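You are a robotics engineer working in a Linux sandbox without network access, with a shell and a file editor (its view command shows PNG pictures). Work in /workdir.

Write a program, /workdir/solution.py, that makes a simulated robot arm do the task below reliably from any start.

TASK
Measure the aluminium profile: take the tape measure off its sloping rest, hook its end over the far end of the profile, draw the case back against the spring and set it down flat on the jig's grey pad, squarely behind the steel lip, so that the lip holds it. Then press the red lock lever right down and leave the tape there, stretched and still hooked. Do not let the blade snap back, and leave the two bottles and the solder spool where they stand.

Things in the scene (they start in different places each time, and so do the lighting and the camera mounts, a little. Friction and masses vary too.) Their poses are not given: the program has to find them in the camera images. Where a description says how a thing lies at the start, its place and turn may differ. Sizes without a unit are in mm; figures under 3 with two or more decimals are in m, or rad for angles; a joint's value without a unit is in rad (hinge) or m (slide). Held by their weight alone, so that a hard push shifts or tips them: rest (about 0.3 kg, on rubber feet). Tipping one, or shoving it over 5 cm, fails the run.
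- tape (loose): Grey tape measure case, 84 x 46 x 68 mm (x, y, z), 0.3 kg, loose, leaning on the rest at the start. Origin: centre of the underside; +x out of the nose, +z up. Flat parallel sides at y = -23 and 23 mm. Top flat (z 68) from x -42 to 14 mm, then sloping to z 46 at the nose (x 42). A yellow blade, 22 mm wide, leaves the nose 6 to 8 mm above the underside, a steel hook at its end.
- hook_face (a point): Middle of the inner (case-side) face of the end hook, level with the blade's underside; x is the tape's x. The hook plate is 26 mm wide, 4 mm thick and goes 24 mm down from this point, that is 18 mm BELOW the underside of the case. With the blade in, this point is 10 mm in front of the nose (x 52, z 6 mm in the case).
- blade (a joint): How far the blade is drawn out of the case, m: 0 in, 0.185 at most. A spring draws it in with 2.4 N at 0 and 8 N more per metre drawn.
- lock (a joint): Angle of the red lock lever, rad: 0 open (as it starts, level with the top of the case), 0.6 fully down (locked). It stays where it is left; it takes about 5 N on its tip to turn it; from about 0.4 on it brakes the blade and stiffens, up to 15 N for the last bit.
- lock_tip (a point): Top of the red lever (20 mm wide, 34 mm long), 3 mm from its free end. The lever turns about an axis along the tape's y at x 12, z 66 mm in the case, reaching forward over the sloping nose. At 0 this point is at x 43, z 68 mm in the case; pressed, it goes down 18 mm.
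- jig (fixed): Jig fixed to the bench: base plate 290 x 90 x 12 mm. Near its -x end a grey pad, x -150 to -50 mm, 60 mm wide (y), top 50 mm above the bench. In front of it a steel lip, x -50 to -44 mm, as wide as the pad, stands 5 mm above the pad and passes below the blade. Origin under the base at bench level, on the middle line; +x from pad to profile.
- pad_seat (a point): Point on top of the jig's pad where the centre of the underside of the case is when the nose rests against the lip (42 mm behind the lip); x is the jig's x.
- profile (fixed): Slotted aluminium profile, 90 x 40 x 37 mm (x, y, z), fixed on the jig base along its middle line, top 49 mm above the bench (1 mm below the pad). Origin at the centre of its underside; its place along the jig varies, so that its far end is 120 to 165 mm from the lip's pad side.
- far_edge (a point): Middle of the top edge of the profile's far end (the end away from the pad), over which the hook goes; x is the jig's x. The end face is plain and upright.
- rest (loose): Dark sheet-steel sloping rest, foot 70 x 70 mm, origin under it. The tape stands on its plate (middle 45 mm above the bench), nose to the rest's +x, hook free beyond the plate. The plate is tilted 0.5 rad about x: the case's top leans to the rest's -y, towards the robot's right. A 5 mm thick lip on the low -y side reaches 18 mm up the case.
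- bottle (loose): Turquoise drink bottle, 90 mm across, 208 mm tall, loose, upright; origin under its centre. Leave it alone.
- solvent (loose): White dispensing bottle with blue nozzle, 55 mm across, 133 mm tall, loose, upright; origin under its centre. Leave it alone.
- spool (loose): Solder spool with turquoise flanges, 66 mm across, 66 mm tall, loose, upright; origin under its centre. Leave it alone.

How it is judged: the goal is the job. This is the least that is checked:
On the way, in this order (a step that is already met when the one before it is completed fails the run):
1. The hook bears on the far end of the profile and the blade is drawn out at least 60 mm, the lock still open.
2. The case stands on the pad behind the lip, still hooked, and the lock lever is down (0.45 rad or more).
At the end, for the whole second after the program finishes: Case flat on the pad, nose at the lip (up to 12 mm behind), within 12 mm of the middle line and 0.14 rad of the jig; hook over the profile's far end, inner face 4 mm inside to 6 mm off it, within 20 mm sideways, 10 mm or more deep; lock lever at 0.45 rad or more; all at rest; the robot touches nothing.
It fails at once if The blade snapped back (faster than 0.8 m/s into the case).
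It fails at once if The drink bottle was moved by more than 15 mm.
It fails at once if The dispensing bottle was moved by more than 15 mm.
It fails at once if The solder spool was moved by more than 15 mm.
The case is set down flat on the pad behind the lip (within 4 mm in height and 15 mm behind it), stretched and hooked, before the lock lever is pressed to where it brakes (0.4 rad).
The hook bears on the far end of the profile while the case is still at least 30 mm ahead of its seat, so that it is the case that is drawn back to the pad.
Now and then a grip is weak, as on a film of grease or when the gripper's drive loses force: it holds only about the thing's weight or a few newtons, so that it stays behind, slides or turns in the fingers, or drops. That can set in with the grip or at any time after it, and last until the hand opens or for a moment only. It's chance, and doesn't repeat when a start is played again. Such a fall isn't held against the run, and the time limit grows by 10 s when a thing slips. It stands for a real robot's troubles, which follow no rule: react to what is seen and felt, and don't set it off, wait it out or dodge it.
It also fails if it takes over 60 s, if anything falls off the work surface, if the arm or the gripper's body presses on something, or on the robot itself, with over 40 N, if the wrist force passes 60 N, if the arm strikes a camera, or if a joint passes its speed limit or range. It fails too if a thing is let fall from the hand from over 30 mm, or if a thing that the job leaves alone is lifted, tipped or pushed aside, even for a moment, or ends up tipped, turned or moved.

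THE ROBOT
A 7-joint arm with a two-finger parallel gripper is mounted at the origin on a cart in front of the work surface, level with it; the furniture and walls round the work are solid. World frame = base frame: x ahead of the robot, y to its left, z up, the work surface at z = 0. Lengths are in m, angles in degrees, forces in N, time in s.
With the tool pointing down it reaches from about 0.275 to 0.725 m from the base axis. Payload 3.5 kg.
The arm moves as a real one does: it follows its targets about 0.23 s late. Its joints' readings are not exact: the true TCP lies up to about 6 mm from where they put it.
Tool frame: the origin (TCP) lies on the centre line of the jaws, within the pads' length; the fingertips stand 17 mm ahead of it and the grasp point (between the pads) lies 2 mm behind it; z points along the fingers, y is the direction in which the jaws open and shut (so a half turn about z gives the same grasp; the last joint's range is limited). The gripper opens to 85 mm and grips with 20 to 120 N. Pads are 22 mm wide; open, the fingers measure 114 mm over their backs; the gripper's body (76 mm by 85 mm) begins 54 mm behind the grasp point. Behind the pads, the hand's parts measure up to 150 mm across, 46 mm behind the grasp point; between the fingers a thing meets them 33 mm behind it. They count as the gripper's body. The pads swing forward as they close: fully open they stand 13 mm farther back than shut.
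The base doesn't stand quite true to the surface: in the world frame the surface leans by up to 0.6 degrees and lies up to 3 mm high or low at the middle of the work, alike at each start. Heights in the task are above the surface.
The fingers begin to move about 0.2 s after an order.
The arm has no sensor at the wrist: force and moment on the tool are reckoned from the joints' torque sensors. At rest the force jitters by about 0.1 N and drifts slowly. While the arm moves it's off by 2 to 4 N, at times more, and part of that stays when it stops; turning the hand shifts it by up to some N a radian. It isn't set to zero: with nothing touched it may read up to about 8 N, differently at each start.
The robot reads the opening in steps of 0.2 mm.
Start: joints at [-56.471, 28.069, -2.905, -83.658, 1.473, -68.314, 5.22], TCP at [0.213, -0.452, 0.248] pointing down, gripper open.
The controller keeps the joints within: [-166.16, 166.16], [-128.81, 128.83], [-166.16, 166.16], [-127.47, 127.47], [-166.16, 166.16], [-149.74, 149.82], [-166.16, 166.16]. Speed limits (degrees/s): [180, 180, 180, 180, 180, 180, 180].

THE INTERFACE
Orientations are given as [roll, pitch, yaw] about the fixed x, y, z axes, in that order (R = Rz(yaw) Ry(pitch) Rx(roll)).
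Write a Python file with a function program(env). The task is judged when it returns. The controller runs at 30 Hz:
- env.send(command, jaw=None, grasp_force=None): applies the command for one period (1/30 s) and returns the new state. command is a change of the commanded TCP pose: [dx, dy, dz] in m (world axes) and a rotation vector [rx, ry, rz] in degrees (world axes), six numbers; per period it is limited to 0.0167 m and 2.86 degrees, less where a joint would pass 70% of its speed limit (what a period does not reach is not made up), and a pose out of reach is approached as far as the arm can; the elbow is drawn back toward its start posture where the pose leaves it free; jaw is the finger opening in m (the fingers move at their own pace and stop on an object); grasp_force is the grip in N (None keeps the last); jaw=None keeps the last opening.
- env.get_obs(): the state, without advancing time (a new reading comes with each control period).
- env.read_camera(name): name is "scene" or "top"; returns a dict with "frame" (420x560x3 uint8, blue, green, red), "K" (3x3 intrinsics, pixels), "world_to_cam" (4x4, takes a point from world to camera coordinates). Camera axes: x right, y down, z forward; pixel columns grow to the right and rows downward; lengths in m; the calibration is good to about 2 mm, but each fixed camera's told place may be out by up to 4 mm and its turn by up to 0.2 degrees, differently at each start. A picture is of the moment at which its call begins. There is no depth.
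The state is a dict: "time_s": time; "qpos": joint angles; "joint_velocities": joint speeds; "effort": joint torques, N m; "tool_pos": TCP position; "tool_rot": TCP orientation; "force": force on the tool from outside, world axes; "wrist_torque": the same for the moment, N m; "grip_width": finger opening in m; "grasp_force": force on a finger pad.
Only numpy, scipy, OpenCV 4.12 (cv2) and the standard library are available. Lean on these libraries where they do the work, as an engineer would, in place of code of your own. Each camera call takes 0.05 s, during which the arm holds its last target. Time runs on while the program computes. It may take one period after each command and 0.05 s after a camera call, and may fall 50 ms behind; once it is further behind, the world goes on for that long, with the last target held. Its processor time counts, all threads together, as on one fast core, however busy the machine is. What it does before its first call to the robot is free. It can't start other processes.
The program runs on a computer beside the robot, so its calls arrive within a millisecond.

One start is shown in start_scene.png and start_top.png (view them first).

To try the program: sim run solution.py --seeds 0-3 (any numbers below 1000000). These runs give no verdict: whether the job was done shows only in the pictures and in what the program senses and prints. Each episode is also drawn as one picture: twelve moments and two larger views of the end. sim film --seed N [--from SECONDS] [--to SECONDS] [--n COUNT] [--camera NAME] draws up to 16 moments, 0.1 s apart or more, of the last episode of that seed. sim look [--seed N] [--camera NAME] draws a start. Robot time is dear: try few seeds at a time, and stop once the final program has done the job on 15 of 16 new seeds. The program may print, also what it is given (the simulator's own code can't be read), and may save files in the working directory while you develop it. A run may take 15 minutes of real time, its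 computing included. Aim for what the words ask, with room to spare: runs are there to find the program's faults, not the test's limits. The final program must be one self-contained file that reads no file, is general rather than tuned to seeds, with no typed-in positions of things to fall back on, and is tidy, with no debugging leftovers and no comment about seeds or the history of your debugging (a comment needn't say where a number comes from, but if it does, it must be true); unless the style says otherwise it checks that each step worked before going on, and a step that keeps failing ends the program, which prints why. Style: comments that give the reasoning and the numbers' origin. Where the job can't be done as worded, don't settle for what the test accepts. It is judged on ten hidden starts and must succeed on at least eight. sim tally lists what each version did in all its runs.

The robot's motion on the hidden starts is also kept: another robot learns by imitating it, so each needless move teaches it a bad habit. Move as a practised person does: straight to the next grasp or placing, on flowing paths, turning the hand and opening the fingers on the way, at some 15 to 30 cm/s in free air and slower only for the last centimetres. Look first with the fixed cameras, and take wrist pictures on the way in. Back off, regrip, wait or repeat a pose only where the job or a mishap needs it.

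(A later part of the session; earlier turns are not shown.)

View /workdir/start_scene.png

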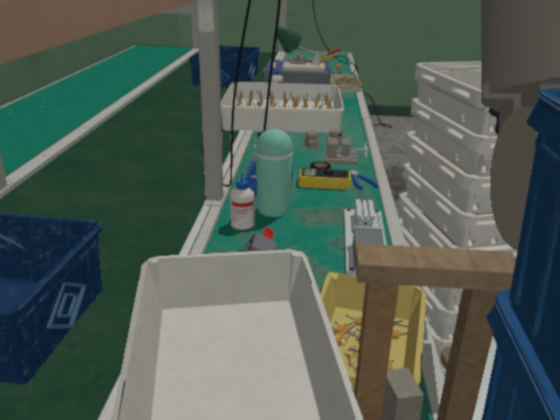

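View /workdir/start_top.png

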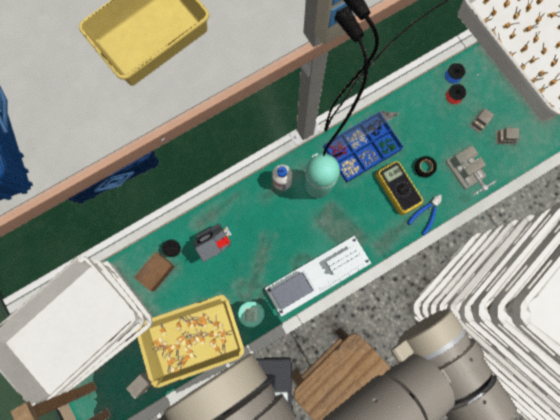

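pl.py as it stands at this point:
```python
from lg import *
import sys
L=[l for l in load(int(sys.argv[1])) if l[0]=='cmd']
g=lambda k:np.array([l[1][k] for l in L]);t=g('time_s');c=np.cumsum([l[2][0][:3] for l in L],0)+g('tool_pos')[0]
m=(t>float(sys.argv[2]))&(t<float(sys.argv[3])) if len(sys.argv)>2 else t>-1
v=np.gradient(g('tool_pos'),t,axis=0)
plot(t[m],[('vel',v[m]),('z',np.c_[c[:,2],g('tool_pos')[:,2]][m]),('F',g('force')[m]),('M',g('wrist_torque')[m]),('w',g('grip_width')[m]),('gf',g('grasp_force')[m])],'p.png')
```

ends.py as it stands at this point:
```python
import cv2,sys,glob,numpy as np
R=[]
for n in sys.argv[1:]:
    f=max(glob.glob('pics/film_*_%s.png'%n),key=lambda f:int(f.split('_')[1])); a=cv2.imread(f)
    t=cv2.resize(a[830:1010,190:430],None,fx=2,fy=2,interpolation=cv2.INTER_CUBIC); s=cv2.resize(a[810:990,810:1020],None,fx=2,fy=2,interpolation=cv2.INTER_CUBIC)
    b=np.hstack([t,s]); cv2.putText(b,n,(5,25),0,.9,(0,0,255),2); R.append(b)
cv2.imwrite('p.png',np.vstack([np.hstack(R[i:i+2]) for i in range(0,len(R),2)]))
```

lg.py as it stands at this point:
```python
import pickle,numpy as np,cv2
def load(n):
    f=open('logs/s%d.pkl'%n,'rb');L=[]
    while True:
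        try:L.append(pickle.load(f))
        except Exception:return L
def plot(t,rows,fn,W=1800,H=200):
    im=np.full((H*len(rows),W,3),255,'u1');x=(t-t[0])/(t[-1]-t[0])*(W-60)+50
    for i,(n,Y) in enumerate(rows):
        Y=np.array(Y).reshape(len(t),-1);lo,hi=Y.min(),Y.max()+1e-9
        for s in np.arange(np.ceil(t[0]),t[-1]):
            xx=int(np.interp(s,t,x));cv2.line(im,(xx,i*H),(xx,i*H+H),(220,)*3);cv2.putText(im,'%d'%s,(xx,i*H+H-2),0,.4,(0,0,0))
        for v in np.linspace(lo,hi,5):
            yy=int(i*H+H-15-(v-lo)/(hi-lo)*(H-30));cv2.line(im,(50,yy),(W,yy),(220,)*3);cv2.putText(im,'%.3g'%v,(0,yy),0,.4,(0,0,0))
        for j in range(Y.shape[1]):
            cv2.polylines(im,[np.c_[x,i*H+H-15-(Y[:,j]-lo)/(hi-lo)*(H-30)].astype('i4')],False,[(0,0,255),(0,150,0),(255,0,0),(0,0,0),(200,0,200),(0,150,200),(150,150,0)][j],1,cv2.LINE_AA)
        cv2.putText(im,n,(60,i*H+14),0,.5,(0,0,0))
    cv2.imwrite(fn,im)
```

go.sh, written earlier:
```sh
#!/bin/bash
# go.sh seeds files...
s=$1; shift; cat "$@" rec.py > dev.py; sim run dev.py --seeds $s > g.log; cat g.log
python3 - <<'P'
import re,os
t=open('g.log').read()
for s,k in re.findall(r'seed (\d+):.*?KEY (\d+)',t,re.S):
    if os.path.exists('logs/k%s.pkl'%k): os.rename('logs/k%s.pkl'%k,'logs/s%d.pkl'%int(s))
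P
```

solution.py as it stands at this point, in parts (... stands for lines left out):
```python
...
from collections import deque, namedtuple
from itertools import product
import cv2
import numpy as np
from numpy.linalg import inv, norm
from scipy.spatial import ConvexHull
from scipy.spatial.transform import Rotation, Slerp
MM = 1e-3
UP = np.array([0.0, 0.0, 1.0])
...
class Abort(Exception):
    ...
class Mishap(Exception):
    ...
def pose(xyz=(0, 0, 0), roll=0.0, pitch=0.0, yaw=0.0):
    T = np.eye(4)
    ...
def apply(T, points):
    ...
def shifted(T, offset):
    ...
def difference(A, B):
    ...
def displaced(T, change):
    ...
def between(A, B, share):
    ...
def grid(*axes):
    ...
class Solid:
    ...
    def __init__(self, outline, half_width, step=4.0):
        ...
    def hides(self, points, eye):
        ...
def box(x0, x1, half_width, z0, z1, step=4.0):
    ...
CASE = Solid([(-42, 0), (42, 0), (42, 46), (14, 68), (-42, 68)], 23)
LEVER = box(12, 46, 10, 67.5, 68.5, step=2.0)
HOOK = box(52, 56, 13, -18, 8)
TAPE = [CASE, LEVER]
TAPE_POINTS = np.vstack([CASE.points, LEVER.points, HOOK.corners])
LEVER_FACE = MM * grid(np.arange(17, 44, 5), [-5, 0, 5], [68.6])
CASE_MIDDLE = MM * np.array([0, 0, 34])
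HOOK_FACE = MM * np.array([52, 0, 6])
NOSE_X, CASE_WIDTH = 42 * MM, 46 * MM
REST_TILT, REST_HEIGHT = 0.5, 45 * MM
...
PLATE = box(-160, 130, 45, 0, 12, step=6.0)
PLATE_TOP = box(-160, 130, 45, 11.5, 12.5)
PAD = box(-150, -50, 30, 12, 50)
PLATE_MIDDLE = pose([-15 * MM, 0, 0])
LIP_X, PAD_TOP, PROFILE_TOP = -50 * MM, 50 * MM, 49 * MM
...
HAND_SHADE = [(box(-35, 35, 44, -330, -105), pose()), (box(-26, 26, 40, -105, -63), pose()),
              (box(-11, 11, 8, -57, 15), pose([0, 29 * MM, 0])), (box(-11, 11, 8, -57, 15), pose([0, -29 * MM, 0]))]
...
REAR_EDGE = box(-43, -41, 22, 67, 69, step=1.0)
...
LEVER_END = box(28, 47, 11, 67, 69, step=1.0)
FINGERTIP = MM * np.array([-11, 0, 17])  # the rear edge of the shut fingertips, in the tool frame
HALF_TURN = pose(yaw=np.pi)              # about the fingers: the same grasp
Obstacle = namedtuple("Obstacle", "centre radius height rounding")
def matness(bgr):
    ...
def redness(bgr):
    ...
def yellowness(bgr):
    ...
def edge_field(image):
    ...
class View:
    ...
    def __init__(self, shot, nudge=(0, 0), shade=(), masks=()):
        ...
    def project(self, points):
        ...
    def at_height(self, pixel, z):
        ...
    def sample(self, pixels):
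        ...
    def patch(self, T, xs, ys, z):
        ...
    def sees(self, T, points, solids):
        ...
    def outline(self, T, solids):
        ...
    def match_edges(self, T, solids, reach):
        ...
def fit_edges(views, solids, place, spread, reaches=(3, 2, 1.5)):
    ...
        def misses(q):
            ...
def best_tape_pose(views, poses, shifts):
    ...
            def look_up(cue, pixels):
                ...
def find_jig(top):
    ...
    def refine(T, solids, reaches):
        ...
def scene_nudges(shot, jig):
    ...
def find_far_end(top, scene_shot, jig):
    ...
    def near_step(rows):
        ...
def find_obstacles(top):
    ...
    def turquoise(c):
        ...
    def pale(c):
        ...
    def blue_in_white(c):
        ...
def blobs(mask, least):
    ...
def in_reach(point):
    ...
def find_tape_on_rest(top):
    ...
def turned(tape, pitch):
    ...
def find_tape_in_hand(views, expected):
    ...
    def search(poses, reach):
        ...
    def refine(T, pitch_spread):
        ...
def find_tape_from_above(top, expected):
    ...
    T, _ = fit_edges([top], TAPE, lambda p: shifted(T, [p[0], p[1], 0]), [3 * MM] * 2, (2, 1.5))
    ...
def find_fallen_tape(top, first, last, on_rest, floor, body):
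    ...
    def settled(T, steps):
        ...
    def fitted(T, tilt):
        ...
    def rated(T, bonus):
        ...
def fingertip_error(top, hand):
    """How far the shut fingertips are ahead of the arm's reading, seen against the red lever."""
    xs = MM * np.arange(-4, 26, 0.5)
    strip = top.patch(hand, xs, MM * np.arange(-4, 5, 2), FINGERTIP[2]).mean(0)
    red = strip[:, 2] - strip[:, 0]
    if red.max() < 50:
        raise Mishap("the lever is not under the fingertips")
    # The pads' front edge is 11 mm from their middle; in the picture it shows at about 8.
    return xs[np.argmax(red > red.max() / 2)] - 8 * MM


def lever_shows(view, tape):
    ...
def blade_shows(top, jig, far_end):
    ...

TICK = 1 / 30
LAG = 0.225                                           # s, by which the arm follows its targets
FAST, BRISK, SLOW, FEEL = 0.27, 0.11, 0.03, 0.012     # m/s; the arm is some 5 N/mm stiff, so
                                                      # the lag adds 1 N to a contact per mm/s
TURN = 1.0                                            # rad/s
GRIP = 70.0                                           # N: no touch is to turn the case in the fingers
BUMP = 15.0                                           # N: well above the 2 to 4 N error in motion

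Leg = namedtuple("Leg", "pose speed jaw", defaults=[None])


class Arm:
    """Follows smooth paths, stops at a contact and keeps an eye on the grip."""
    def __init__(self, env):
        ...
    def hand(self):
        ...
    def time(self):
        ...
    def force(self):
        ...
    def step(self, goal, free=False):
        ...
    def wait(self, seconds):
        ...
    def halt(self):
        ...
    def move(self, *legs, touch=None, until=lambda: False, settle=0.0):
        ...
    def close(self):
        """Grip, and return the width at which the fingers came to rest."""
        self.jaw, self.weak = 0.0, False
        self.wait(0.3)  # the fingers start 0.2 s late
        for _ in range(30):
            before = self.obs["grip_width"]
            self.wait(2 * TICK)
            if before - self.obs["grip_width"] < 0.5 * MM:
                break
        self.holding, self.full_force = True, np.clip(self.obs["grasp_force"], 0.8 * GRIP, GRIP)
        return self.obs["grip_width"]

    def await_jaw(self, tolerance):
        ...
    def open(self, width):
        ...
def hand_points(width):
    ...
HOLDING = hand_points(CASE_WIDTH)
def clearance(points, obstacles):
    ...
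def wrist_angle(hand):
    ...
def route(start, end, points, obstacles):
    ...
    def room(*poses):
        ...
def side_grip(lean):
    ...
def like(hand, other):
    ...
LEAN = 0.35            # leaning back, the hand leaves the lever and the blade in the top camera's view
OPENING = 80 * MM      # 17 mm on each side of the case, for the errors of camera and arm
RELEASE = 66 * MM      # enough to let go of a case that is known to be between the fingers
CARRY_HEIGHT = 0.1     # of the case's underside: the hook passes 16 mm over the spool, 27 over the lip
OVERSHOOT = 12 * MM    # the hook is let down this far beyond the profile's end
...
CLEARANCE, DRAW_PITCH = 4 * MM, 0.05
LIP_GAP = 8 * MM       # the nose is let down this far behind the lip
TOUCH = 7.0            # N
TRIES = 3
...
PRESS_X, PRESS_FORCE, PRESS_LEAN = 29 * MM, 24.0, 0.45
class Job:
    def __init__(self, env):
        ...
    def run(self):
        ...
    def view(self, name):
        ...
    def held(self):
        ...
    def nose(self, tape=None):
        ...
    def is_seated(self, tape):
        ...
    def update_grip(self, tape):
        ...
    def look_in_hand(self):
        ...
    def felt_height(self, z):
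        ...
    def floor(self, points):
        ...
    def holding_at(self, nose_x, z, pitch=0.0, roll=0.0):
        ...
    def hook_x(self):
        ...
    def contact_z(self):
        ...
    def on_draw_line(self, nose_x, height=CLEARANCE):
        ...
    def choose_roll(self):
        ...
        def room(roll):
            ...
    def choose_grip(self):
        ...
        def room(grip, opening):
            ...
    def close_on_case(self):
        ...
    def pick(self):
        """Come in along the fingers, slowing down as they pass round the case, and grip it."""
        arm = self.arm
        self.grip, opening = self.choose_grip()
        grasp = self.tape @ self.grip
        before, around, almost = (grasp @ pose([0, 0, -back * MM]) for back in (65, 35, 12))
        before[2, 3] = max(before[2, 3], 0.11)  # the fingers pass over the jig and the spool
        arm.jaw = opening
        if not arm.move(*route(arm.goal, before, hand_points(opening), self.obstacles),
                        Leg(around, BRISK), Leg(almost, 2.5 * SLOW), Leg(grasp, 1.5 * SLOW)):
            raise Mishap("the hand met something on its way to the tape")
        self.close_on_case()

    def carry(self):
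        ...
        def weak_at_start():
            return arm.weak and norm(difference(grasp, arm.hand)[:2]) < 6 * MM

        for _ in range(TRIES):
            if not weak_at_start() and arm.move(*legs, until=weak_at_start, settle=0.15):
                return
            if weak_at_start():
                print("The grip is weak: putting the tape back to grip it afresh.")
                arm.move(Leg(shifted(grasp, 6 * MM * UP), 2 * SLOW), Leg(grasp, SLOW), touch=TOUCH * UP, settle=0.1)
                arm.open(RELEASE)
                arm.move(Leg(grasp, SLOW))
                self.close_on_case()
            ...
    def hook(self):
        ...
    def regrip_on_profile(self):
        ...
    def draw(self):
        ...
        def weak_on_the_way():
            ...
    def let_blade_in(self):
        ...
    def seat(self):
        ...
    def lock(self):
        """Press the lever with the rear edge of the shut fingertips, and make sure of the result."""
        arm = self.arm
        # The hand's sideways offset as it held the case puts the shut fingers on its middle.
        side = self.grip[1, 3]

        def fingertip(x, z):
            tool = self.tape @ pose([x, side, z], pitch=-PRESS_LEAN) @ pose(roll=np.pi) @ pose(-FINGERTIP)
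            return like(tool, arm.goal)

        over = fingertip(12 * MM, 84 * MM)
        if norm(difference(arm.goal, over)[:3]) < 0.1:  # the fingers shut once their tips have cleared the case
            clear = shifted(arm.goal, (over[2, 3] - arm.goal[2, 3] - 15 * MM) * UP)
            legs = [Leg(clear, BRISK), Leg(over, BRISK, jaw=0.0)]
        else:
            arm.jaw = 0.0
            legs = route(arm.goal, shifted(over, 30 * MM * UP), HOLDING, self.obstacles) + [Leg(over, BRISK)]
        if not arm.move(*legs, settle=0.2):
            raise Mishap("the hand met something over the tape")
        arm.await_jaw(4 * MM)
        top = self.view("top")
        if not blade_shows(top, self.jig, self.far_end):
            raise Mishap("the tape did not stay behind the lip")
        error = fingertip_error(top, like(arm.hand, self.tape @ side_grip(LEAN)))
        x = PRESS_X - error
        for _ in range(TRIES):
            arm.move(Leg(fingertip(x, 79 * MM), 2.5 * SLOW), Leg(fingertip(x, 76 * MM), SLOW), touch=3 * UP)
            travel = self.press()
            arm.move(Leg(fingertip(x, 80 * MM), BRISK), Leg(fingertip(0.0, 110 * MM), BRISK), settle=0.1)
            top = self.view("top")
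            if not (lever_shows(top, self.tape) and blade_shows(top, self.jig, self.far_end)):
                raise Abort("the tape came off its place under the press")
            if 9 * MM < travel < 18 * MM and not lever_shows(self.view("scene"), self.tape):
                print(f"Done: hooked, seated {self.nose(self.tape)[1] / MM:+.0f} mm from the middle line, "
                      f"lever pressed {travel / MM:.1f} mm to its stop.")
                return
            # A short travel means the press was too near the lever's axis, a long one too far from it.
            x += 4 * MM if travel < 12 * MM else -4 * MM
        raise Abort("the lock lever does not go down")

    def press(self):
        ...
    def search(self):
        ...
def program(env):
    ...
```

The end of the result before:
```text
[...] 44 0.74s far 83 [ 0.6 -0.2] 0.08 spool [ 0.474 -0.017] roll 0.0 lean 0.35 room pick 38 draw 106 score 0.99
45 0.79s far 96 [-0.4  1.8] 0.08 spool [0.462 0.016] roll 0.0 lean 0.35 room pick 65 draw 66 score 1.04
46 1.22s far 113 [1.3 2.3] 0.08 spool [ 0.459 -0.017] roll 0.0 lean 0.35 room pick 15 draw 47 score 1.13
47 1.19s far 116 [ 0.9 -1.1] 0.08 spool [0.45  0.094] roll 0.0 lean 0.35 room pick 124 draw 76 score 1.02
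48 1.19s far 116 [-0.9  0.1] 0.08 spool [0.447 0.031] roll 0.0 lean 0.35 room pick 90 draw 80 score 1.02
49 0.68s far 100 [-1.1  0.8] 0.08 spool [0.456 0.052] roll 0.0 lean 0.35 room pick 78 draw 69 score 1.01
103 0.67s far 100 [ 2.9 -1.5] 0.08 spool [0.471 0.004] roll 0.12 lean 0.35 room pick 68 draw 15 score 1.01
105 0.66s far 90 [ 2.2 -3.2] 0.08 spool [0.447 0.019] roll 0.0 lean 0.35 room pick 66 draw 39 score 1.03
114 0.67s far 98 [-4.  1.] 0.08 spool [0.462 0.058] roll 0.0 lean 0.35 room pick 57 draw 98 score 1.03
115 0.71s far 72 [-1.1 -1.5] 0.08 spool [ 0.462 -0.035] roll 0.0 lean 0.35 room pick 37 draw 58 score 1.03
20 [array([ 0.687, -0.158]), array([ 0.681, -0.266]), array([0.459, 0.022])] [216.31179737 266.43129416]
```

```bash
cd /workdir && awk 'length>120' solution.py; ./go.sh 114,115,22,42 solution.py; sim tally | tail -2; for n in 114 115 22 42; do python3 rp.py $n 60 solution /tmp/x.png; done; python3 pl.py 114; python3 ends.py 114 115 22 42; cp p.png p2.png; python3 pl.py 114
```

View /workdir/p.png

```text
seed 114: ran (26.08 s, 1.68 s of it while the program computed)
  peaks (forces smoothed over 0.04 s; joint_speed as a share of its limit): {'wrist_N': 43.41, 'joint_speed': 0.52}
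  printed:
    KEY 90031
    Mishap: the lever is not under the fingertips.
    Done: hooked, seated -4 mm from the middle line, lever pressed 12.0 mm to its stop.
seed 115: ran (20.23 s, 0.27 s of it while the program computed)
  peaks (forces smoothed over 0.04 s; joint_speed as a share of its limit): {'wrist_N': 32.67, 'joint_speed': 0.24}
  printed:
    KEY 73469
    Done: hooked, seated -1 mm from the middle line, lever pressed 11.7 mm to its stop.
seed 22: ran (20.1 s, 0.3 s of it while the program computed)
  peaks (forces smoothed over 0.04 s; joint_speed as a share of its limit): {'wrist_N': 27.68, 'joint_speed': 0.44}
  printed:
    KEY 81716
    Done: hooked, seated -1 mm from the middle line, lever pressed 12.8 mm to its stop.
seed 42: ran (22.06 s, 0.51 s of it while the program computed)
  peaks (forces smoothed over 0.04 s; joint_speed as a share of its limit): {'wrist_N': 25.42, 'joint_speed': 0.4}
  printed:
    KEY 88157
    The grip is not as it should be: gripping the tape afresh on the profile.
    Done: hooked, seated -1 mm from the middle line, lever pressed 12.2 mm to its stop.
seed 22 drawn, picture: /workdir/pics/film_114_22.png
seed 42 drawn, picture: /workdir/pics/film_114_42.png
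seed 114 drawn, picture: /workdir/pics/film_114_114.png
seed 115 drawn, picture: /workdir/pics/film_114_115.png
4 run
archived 14
version 24, dev.py: 4 runs, on seeds 22,42,114-115; peak wrist force 43 N, highest fall 0 mm, largest shift of a thing to be left alone 6 mm
The program as it stands hasn't run.
jig [ 465.8 -183.6    0. ] far 0.098 nudge {'top': (0, 0), 'scene': array([-4.,  1.])} roll 0.0
6.0 find_tape_in_hand [  7.5 -10.3   0.3   0.    0.1   0. ] nose [92.   7.2 98.2]
8.4 stop nose [104.2  -2.4  51.5] F [-2.2  0.1 10.1] weak False
10.7 find_tape_from_above [-2.8  1.5 -0.1 -0.   0.   0. ] nose [-54.    0.5  60.6]
12.6 stop nose [-57.3  -0.4  47.7] F [-3.8  0.9 14.7] weak False
13.7 stop nose [-50.8  -2.5  49. ] F [-7.6  1.3  2.9] weak False
Mishap: the lever is not under the fingertips.
Done: hooked, seated -4 mm from the middle line, lever pressed 12.0 mm to its stop.
jig [ 503.6 -285.7    0. ] far 0.07200000000000001 nudge {'top': (0, 0), 'scene': array([-1.1, -1.5])} roll 0.0
6.6 find_tape_in_hand [ 6.7 -2.1 -2.5  0.   0.1  0. ] nose [67.4  4.  98.7]
9.1 stop nose [78.9 -3.5 44.9] F [ 1.1 -0.9  8.9] weak False
11.1 find_tape_from_above [-3.4 -0.6 -0.2  0.   0.  -0. ] nose [-53.6   0.1  59.3]
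12.8 stop nose [-56.7  -0.2  49.2] F [-1.1 -2.2 10.6] weak False
13.9 stop nose [-50.4  -1.4  50.1] F [-8.  -1.3  2.6] weak False
Done: hooked, seated -1 mm from the middle line, lever pressed 11.7 mm to its stop.
jig [ 494.4 -351.7    0. ] far 0.091 nudge {'top': (0, 0), 'scene': array([1.3, 0.7])} roll 0.0
6.0 find_tape_in_hand [ 2.  -1.3  0.5  0.   0.1  0. ] nose [87.1  2.  98.3]
8.4 stop nose [98.8 -3.3 50.3] F [-2.2 -1.5  7.6] weak False
10.6 find_tape_from_above [-0.2 -0.4 -0.  -0.  -0.   0. ] nose [-54.5   0.   60.3]
12.4 stop nose [-57.3  -0.1  48.2] F [-2.7 -2.6  9.6] weak False
13.7 stop nose [-49.8  -0.9  49.5] F [-8.4 -0.9  1.2] weak False
Done: hooked, seated -1 mm from the middle line, lever pressed 12.8 mm to its stop.
jig [ 552.9 -313.2    0. ] far 0.074 nudge {'top': (0, 0), 'scene': array([-0.5, -2.5])} roll 0.08
6.7 find_tape_in_hand None nose [67.1 -2.8 99.1]
The grip is not as it should be: gripping the tape afresh on the profile.
8.8 stop nose [76.7  1.2 49.8] F [-2.3 -0.5  9.8] weak False
10.0 find_tape_from_above [ 1.1  0.4  0.   0.   0.  -0. ] nose [75.2  1.5 49. ]
12.8 find_tape_from_above [ 0.9 -0.8  0.1 -0.  -0.   0. ] nose [-54.4   0.1  61.2]
14.7 stop nose [-56.7  -0.2  49.3] F [-0.6 -0.8  8. ] weak False
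15.8 stop nose [-51.7  -1.3  50.1] F [-8.2 -3.1  1.3] weak False
Done: hooked, seated -1 mm from the middle line, lever pressed 12.2 mm to its stop.
```

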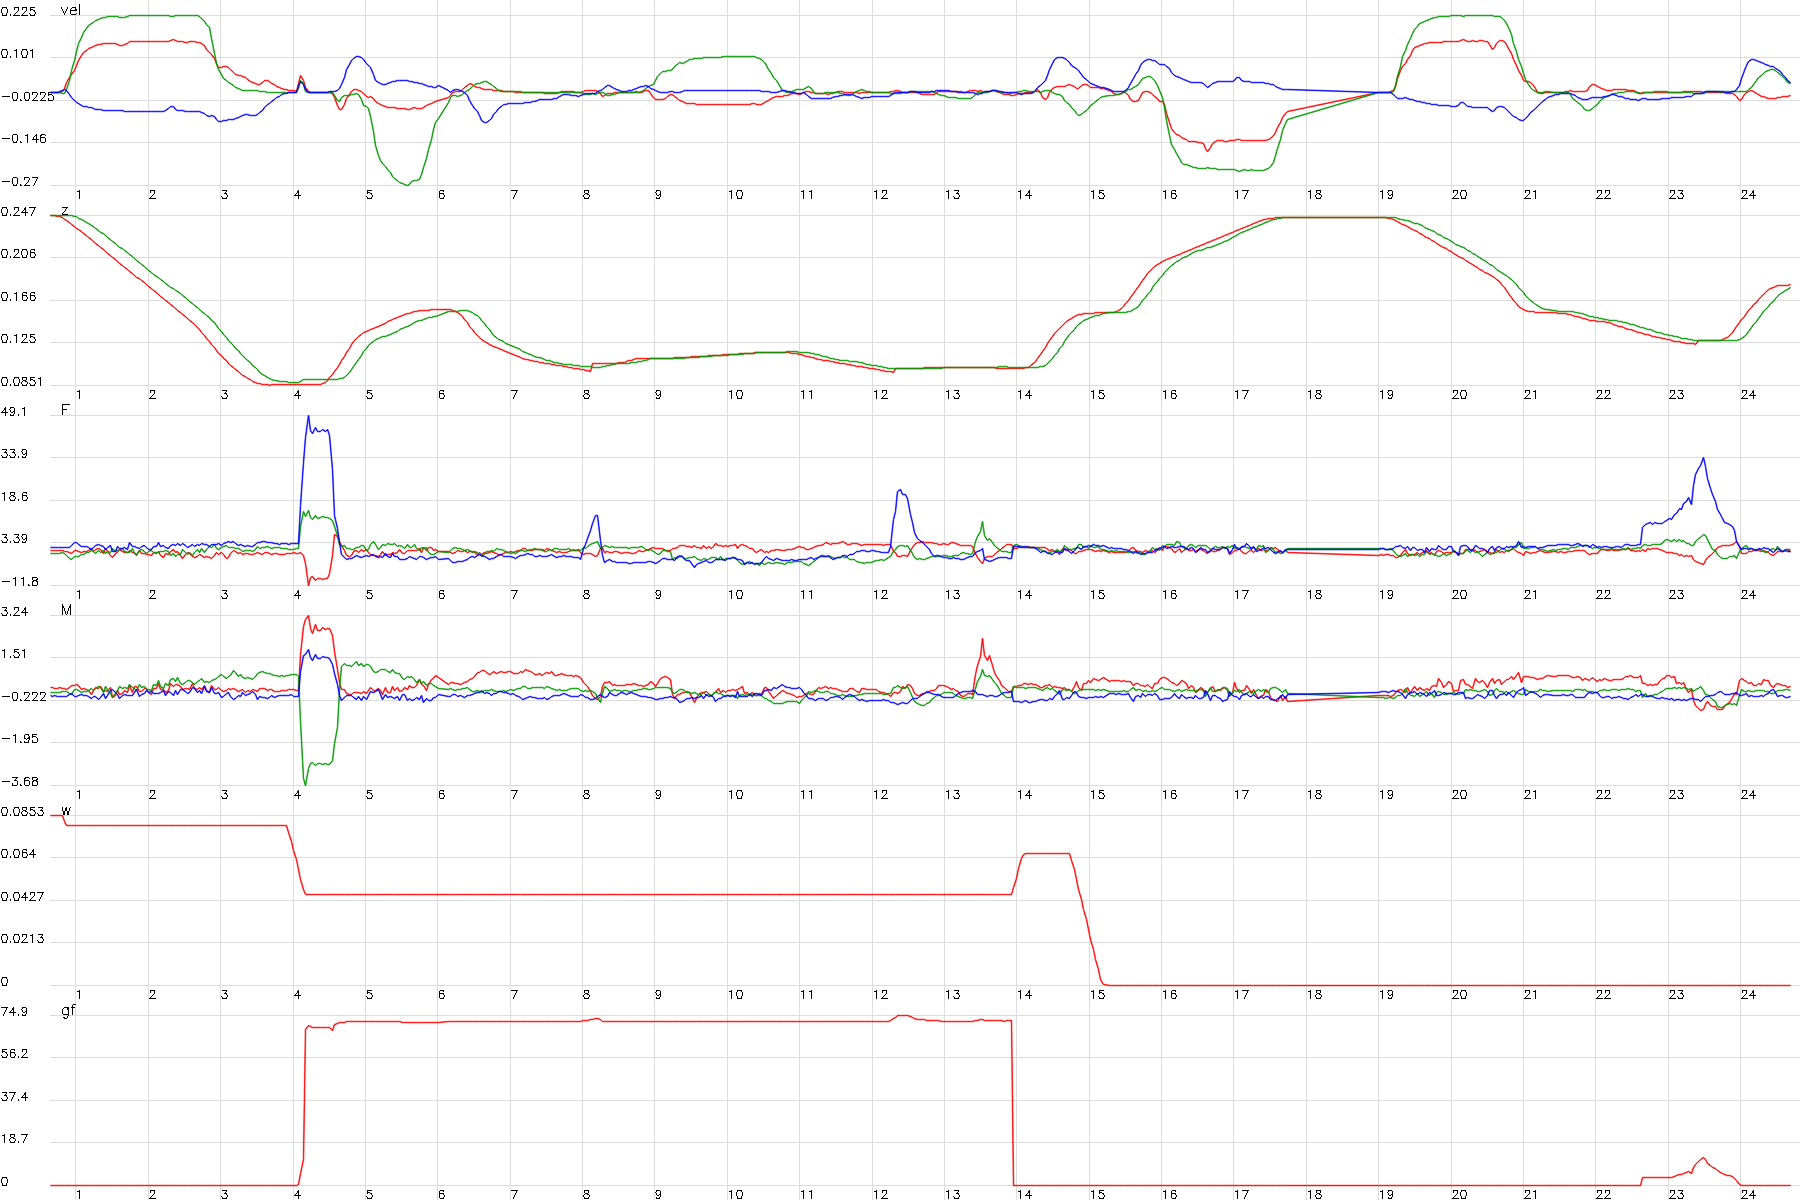

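```bash
cd /workdir && python3 - <<'E'
s=open('solution.py').read()
s=s.replace('''        """Grip, and return the width at which the fingers came to rest."""
        self.jaw, self.weak = 0.0, False
        self.wait(0.3)  # the fingers start 0.2 s late
''','''        """Grip, and return the width at which the fingers came to rest.

        A pad that touches early would, as it swings forward, wedge the case against what it
        stands on. So the hand gives way by as much; like the fingers it does so 0.2 s late.
        """
        self.jaw, self.weak = 0.0, False
        start = self.goal
        for share in np.clip((np.arange(9) - 1) / 4, 0, 1):
            self.step(start @ pose([0, 0, -share * PAD_SWING]))
''')
s=s.replace('''BUMP = 15.0 ''','''PAD_SWING = 4 * MM                                    # of the pads' 13 mm, the part near the case
BUMP = 15.0 ''')
s=s.replace("        grasp = self.tape @ self.grip\n","        grasp = self.tape @ self.grip @ pose([0, 0, PAD_SWING])\n")
s=s.replace('''                arm.move(Leg(grasp, SLOW))
                self.close_on_case()''','''                arm.move(Leg(grasp @ pose([0, 0, PAD_SWING]), SLOW))
                self.close_on_case()''')
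s=s.replace('''        error = fingertip_error(top, like(arm.hand, self.tape @ side_grip(LEAN)))
        x = PRESS_X - error
''','''        over_lever = shifted(arm.hand, -side * self.tape[:3, 1])  # as the top camera has it
        x = PRESS_X - fingertip_error(top, like(over_lever, self.tape @ side_grip(LEAN)))
''')
s=s.replace("xs = MM * np.arange(-4, 26, 0.5)","xs = MM * np.arange(-8, 26, 0.5)")
open('solution.py','w').write(s)
E
./go.sh 114,105 solution.py; sim tally | tail -2; python3 - <<'E'
from lg import *
import solution as S
np.set_printoptions(suppress=True,linewidth=170,precision=1)
for n in (114,105):
    L=[l[1] for l in load(n) if l[0]=='cmd']
    gf=np.array([o['grasp_force'] for o in L]);F=np.array([o['force'] for o in L]);t=np.array([o['time_s'] for o in L]);w=np.array([o['grip_width'] for o in L]);P=np.array([o['tool_pos'] for o in L])
    for k in np.flatnonzero((gf[1:]>20)&(gf[:-1]<=20))+1:
        R=S.pose((0,0,0),*np.radians(L[k]['tool_rot']))[:3,:3]; d=(F[k-8:k+6]-F[k-14:k-9].mean(0))@R
        print(n,round(t[k],1));print(np.c_[w[k-8:k+6]*1e3,gf[k-8:k+6],(P[k-8:k+6]-P[k+5])@R[:,2]*1e3,d].T)
E
for n in 114 105; do python3 rp.py $n 60 solution /tmp/x.png; done
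```

```text
seed 114: ran (22.52 s, 0.28 s of it while the program computed)
  peaks (forces smoothed over 0.04 s; joint_speed as a share of its limit): {'wrist_N': 29.41, 'joint_speed': 0.52}
  printed:
    KEY 90031
    The grip is weak: putting the tape back to grip it afresh.
    Done: hooked, seated -1 mm from the middle line, lever pressed 12.6 mm to its stop.
seed 105: ran (22.39 s, 0.38 s of it while the program computed)
  peaks (forces smoothed over 0.04 s; joint_speed as a share of its limit): {'wrist_N': 15.92, 'joint_speed': 0.33}
  printed:
    KEY 48565
    The lip was not felt: setting the case down farther back.
    The lip was not felt: setting the case down farther back.
    Stopped: the case does not come to stand behind the lip.
seed 105 drawn, picture: /workdir/pics/film_116_105.png
seed 114 drawn, picture: /workdir/pics/film_116_114.png
2 run
archived 15
version 25, dev.py: 2 runs, on seeds 105,114; peak wrist force 29 N, highest fall 0 mm, largest shift of a thing to be left alone 8 mm
The program as it stands hasn't run.
114 4.0
[[ 80.   76.5  72.   67.4  62.7  57.8  52.8  47.8  45.3  45.3  45.3  45.3  45.3  45.3]
 [  0.    0.    0.    0.    0.    0.    4.9  11.9  72.6  73.5  72.7  72.6  73.2  73.2]
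 [  2.3   2.2   2.2   2.1   1.8   1.4   1.1   0.7   0.2   0.2   0.1  -0.    0.    0. ]
 [  0.    0.   -0.   -0.3   0.1  -0.   -2.5  -0.5   3.1  -0.8   0.    1.2  -0.6   0.2]
 [ -0.   -0.1   0.    0.1   0.1   0.1 -10.4 -22.2 -15.  -16.9 -14.2 -12.3 -14.7 -13.7]
 [ -0.1   0.   -0.2   0.2   0.4   0.2  -9.  -23.7  -6.6 -10.8  -3.4  -3.1  -8.   -5.8]]
114 6.4
[[ 66.1  66.1  66.1  66.1  62.4  57.8  53.   48.   45.3  45.3  45.3  45.3  45.3  45.3]
 [  0.    0.    0.    0.    0.    0.    0.    6.5  73.6  74.2  73.8  73.7  73.7  73.7]
 [  2.1   2.3   2.5   2.5   2.5   2.5   2.3   1.9   1.4   1.    0.7   0.3   0.1   0. ]
 [ -0.6  -0.5  -0.7  -1.   -0.8  -0.9  -1.3  -3.2   3.2  -2.   -0.9  -1.8  -2.2  -1.7]
 [  0.7   0.8   0.8   1.1   1.1   1.1   1.  -10.5  -0.6  -4.7  -0.4   0.8   1.    0.9]
 [ -0.   -0.2  -0.1   0.1   0.3   0.4   0.6 -12.3   4.1  -1.7   4.5   4.2   3.9   4.2]]
105 4.4
[[80.  76.5 72.  67.4 62.7 57.8 52.8 47.8 45.3 45.3 45.3 45.3 45.3 45.3]
 [ 0.   0.   0.   0.   0.   1.6  1.5  1.7 71.8 72.5 72.3 72.2 72.2 72.2]
 [ 2.7  2.6  2.4  2.2  2.   1.5  0.9  0.5  0.1  0.2  0.1  0.1  0.   0. ]
 [-0.1 -0.3  0.3  0.3  0.9  0.   0.5  0.7  0.3  1.3 -0.4  0.5  0.7  0.9]
 [-0.1 -0.1 -0.2  0.2  3.   4.3  3.7  4.2  2.6  4.1  2.9  3.6  3.2  3.5]
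 [-0.   0.5 -0.5 -0.  -1.5 -1.7 -1.5 -2.6  2.6 -3.2  1.  -0.1  0.6  0.8]]
jig [ 465.8 -183.6    0. ] far 0.098 nudge {'top': (0, 0), 'scene': array([-4.,  1.])} roll 0.0
4.5 stop nose [-97.1 154.5  44.5] F [-1.8  6.1  5. ] weak True
The grip is weak: putting the tape back to grip it afresh.
8.2 find_tape_in_hand [  7.6 -10.1   0.6   0.    0.    0. ] nose [91.7  7.6 99.1]
10.4 stop nose [104.6  -1.7  51.7] F [-1.1  0.5  7.2] weak False
12.7 find_tape_from_above [-3.4  1.3 -0.2  0.   0.   0. ] nose [-54.6   0.3  60.3]
14.6 stop nose [-57.2  -0.3  47.3] F [-2.8 -0.2 10.7] weak False
16.0 stop nose [-47.4  -1.3  48.5] F [-8.6 -1.8  1.1] weak False
Done: hooked, seated -1 mm from the middle line, lever pressed 12.6 mm to its stop.
jig [ 541.  -211.7    0. ] far 0.09 nudge {'top': (0, 0), 'scene': array([ 2.2, -3.2])} roll 0.0
6.6 find_tape_in_hand [-5.   3.4  9.3 -0.  -0.   0. ] nose [84.1  3.6 98.5]
8.6 stop nose [94.9 -3.1 50. ] F [-3.5 -1.3  9.6] weak False
10.8 find_tape_from_above [-2.6  0.2 -0.1 -0.  -0.   0. ] nose [-54.6   0.1  60.1]
11.3 stop nose [-59.6  -0.2  61.6] F [-1.7 -0.3 10.1] weak False
12.9 find_tape_in_hand [-0.1 -0.2  1.5  0.  -0.1  0. ] nose [-42.8  -1.   63. ]
The lip was not felt: setting the case down farther back.
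15.2 stop nose [-62.   -0.6  54.7] F [-2.4 -1.9  8.3] weak False
16.9 find_tape_in_hand [-0.  -0.7  2.8 -0.  -0.1  0. ] nose [-43.9  -1.2  57.1]
The lip was not felt: setting the case down farther back.
19.1 stop nose [-67.    0.1  57.5] F [-2.9 -1.1 10.6] weak False
21.0 find_tape_in_hand [ 0.3  0.6 -3.1  0.  -0.1  0. ] nose [-43.9  -0.6  59.5]
Traceback (most recent call last):
  File "/workdir/rp.py", line 43, in <module>
    try: j.run()
         ~~~~~^^
  File "/workdir/solution.py", line 786, in run
    self.seat()
    ~~~~~~~~~^^
  File "/workdir/solution.py", line 1044, in seat
    raise Abort("the case does not come to stand behind the lip")
solution.Abort: the case does not come to stand behind the lip
```

```bash
cd /workdir && python3 rp.py 105 20.95 solution p1.png >/dev/null; python3 pl.py 105 4 22
```

View /workdir/p1.png

View /workdir/p.png

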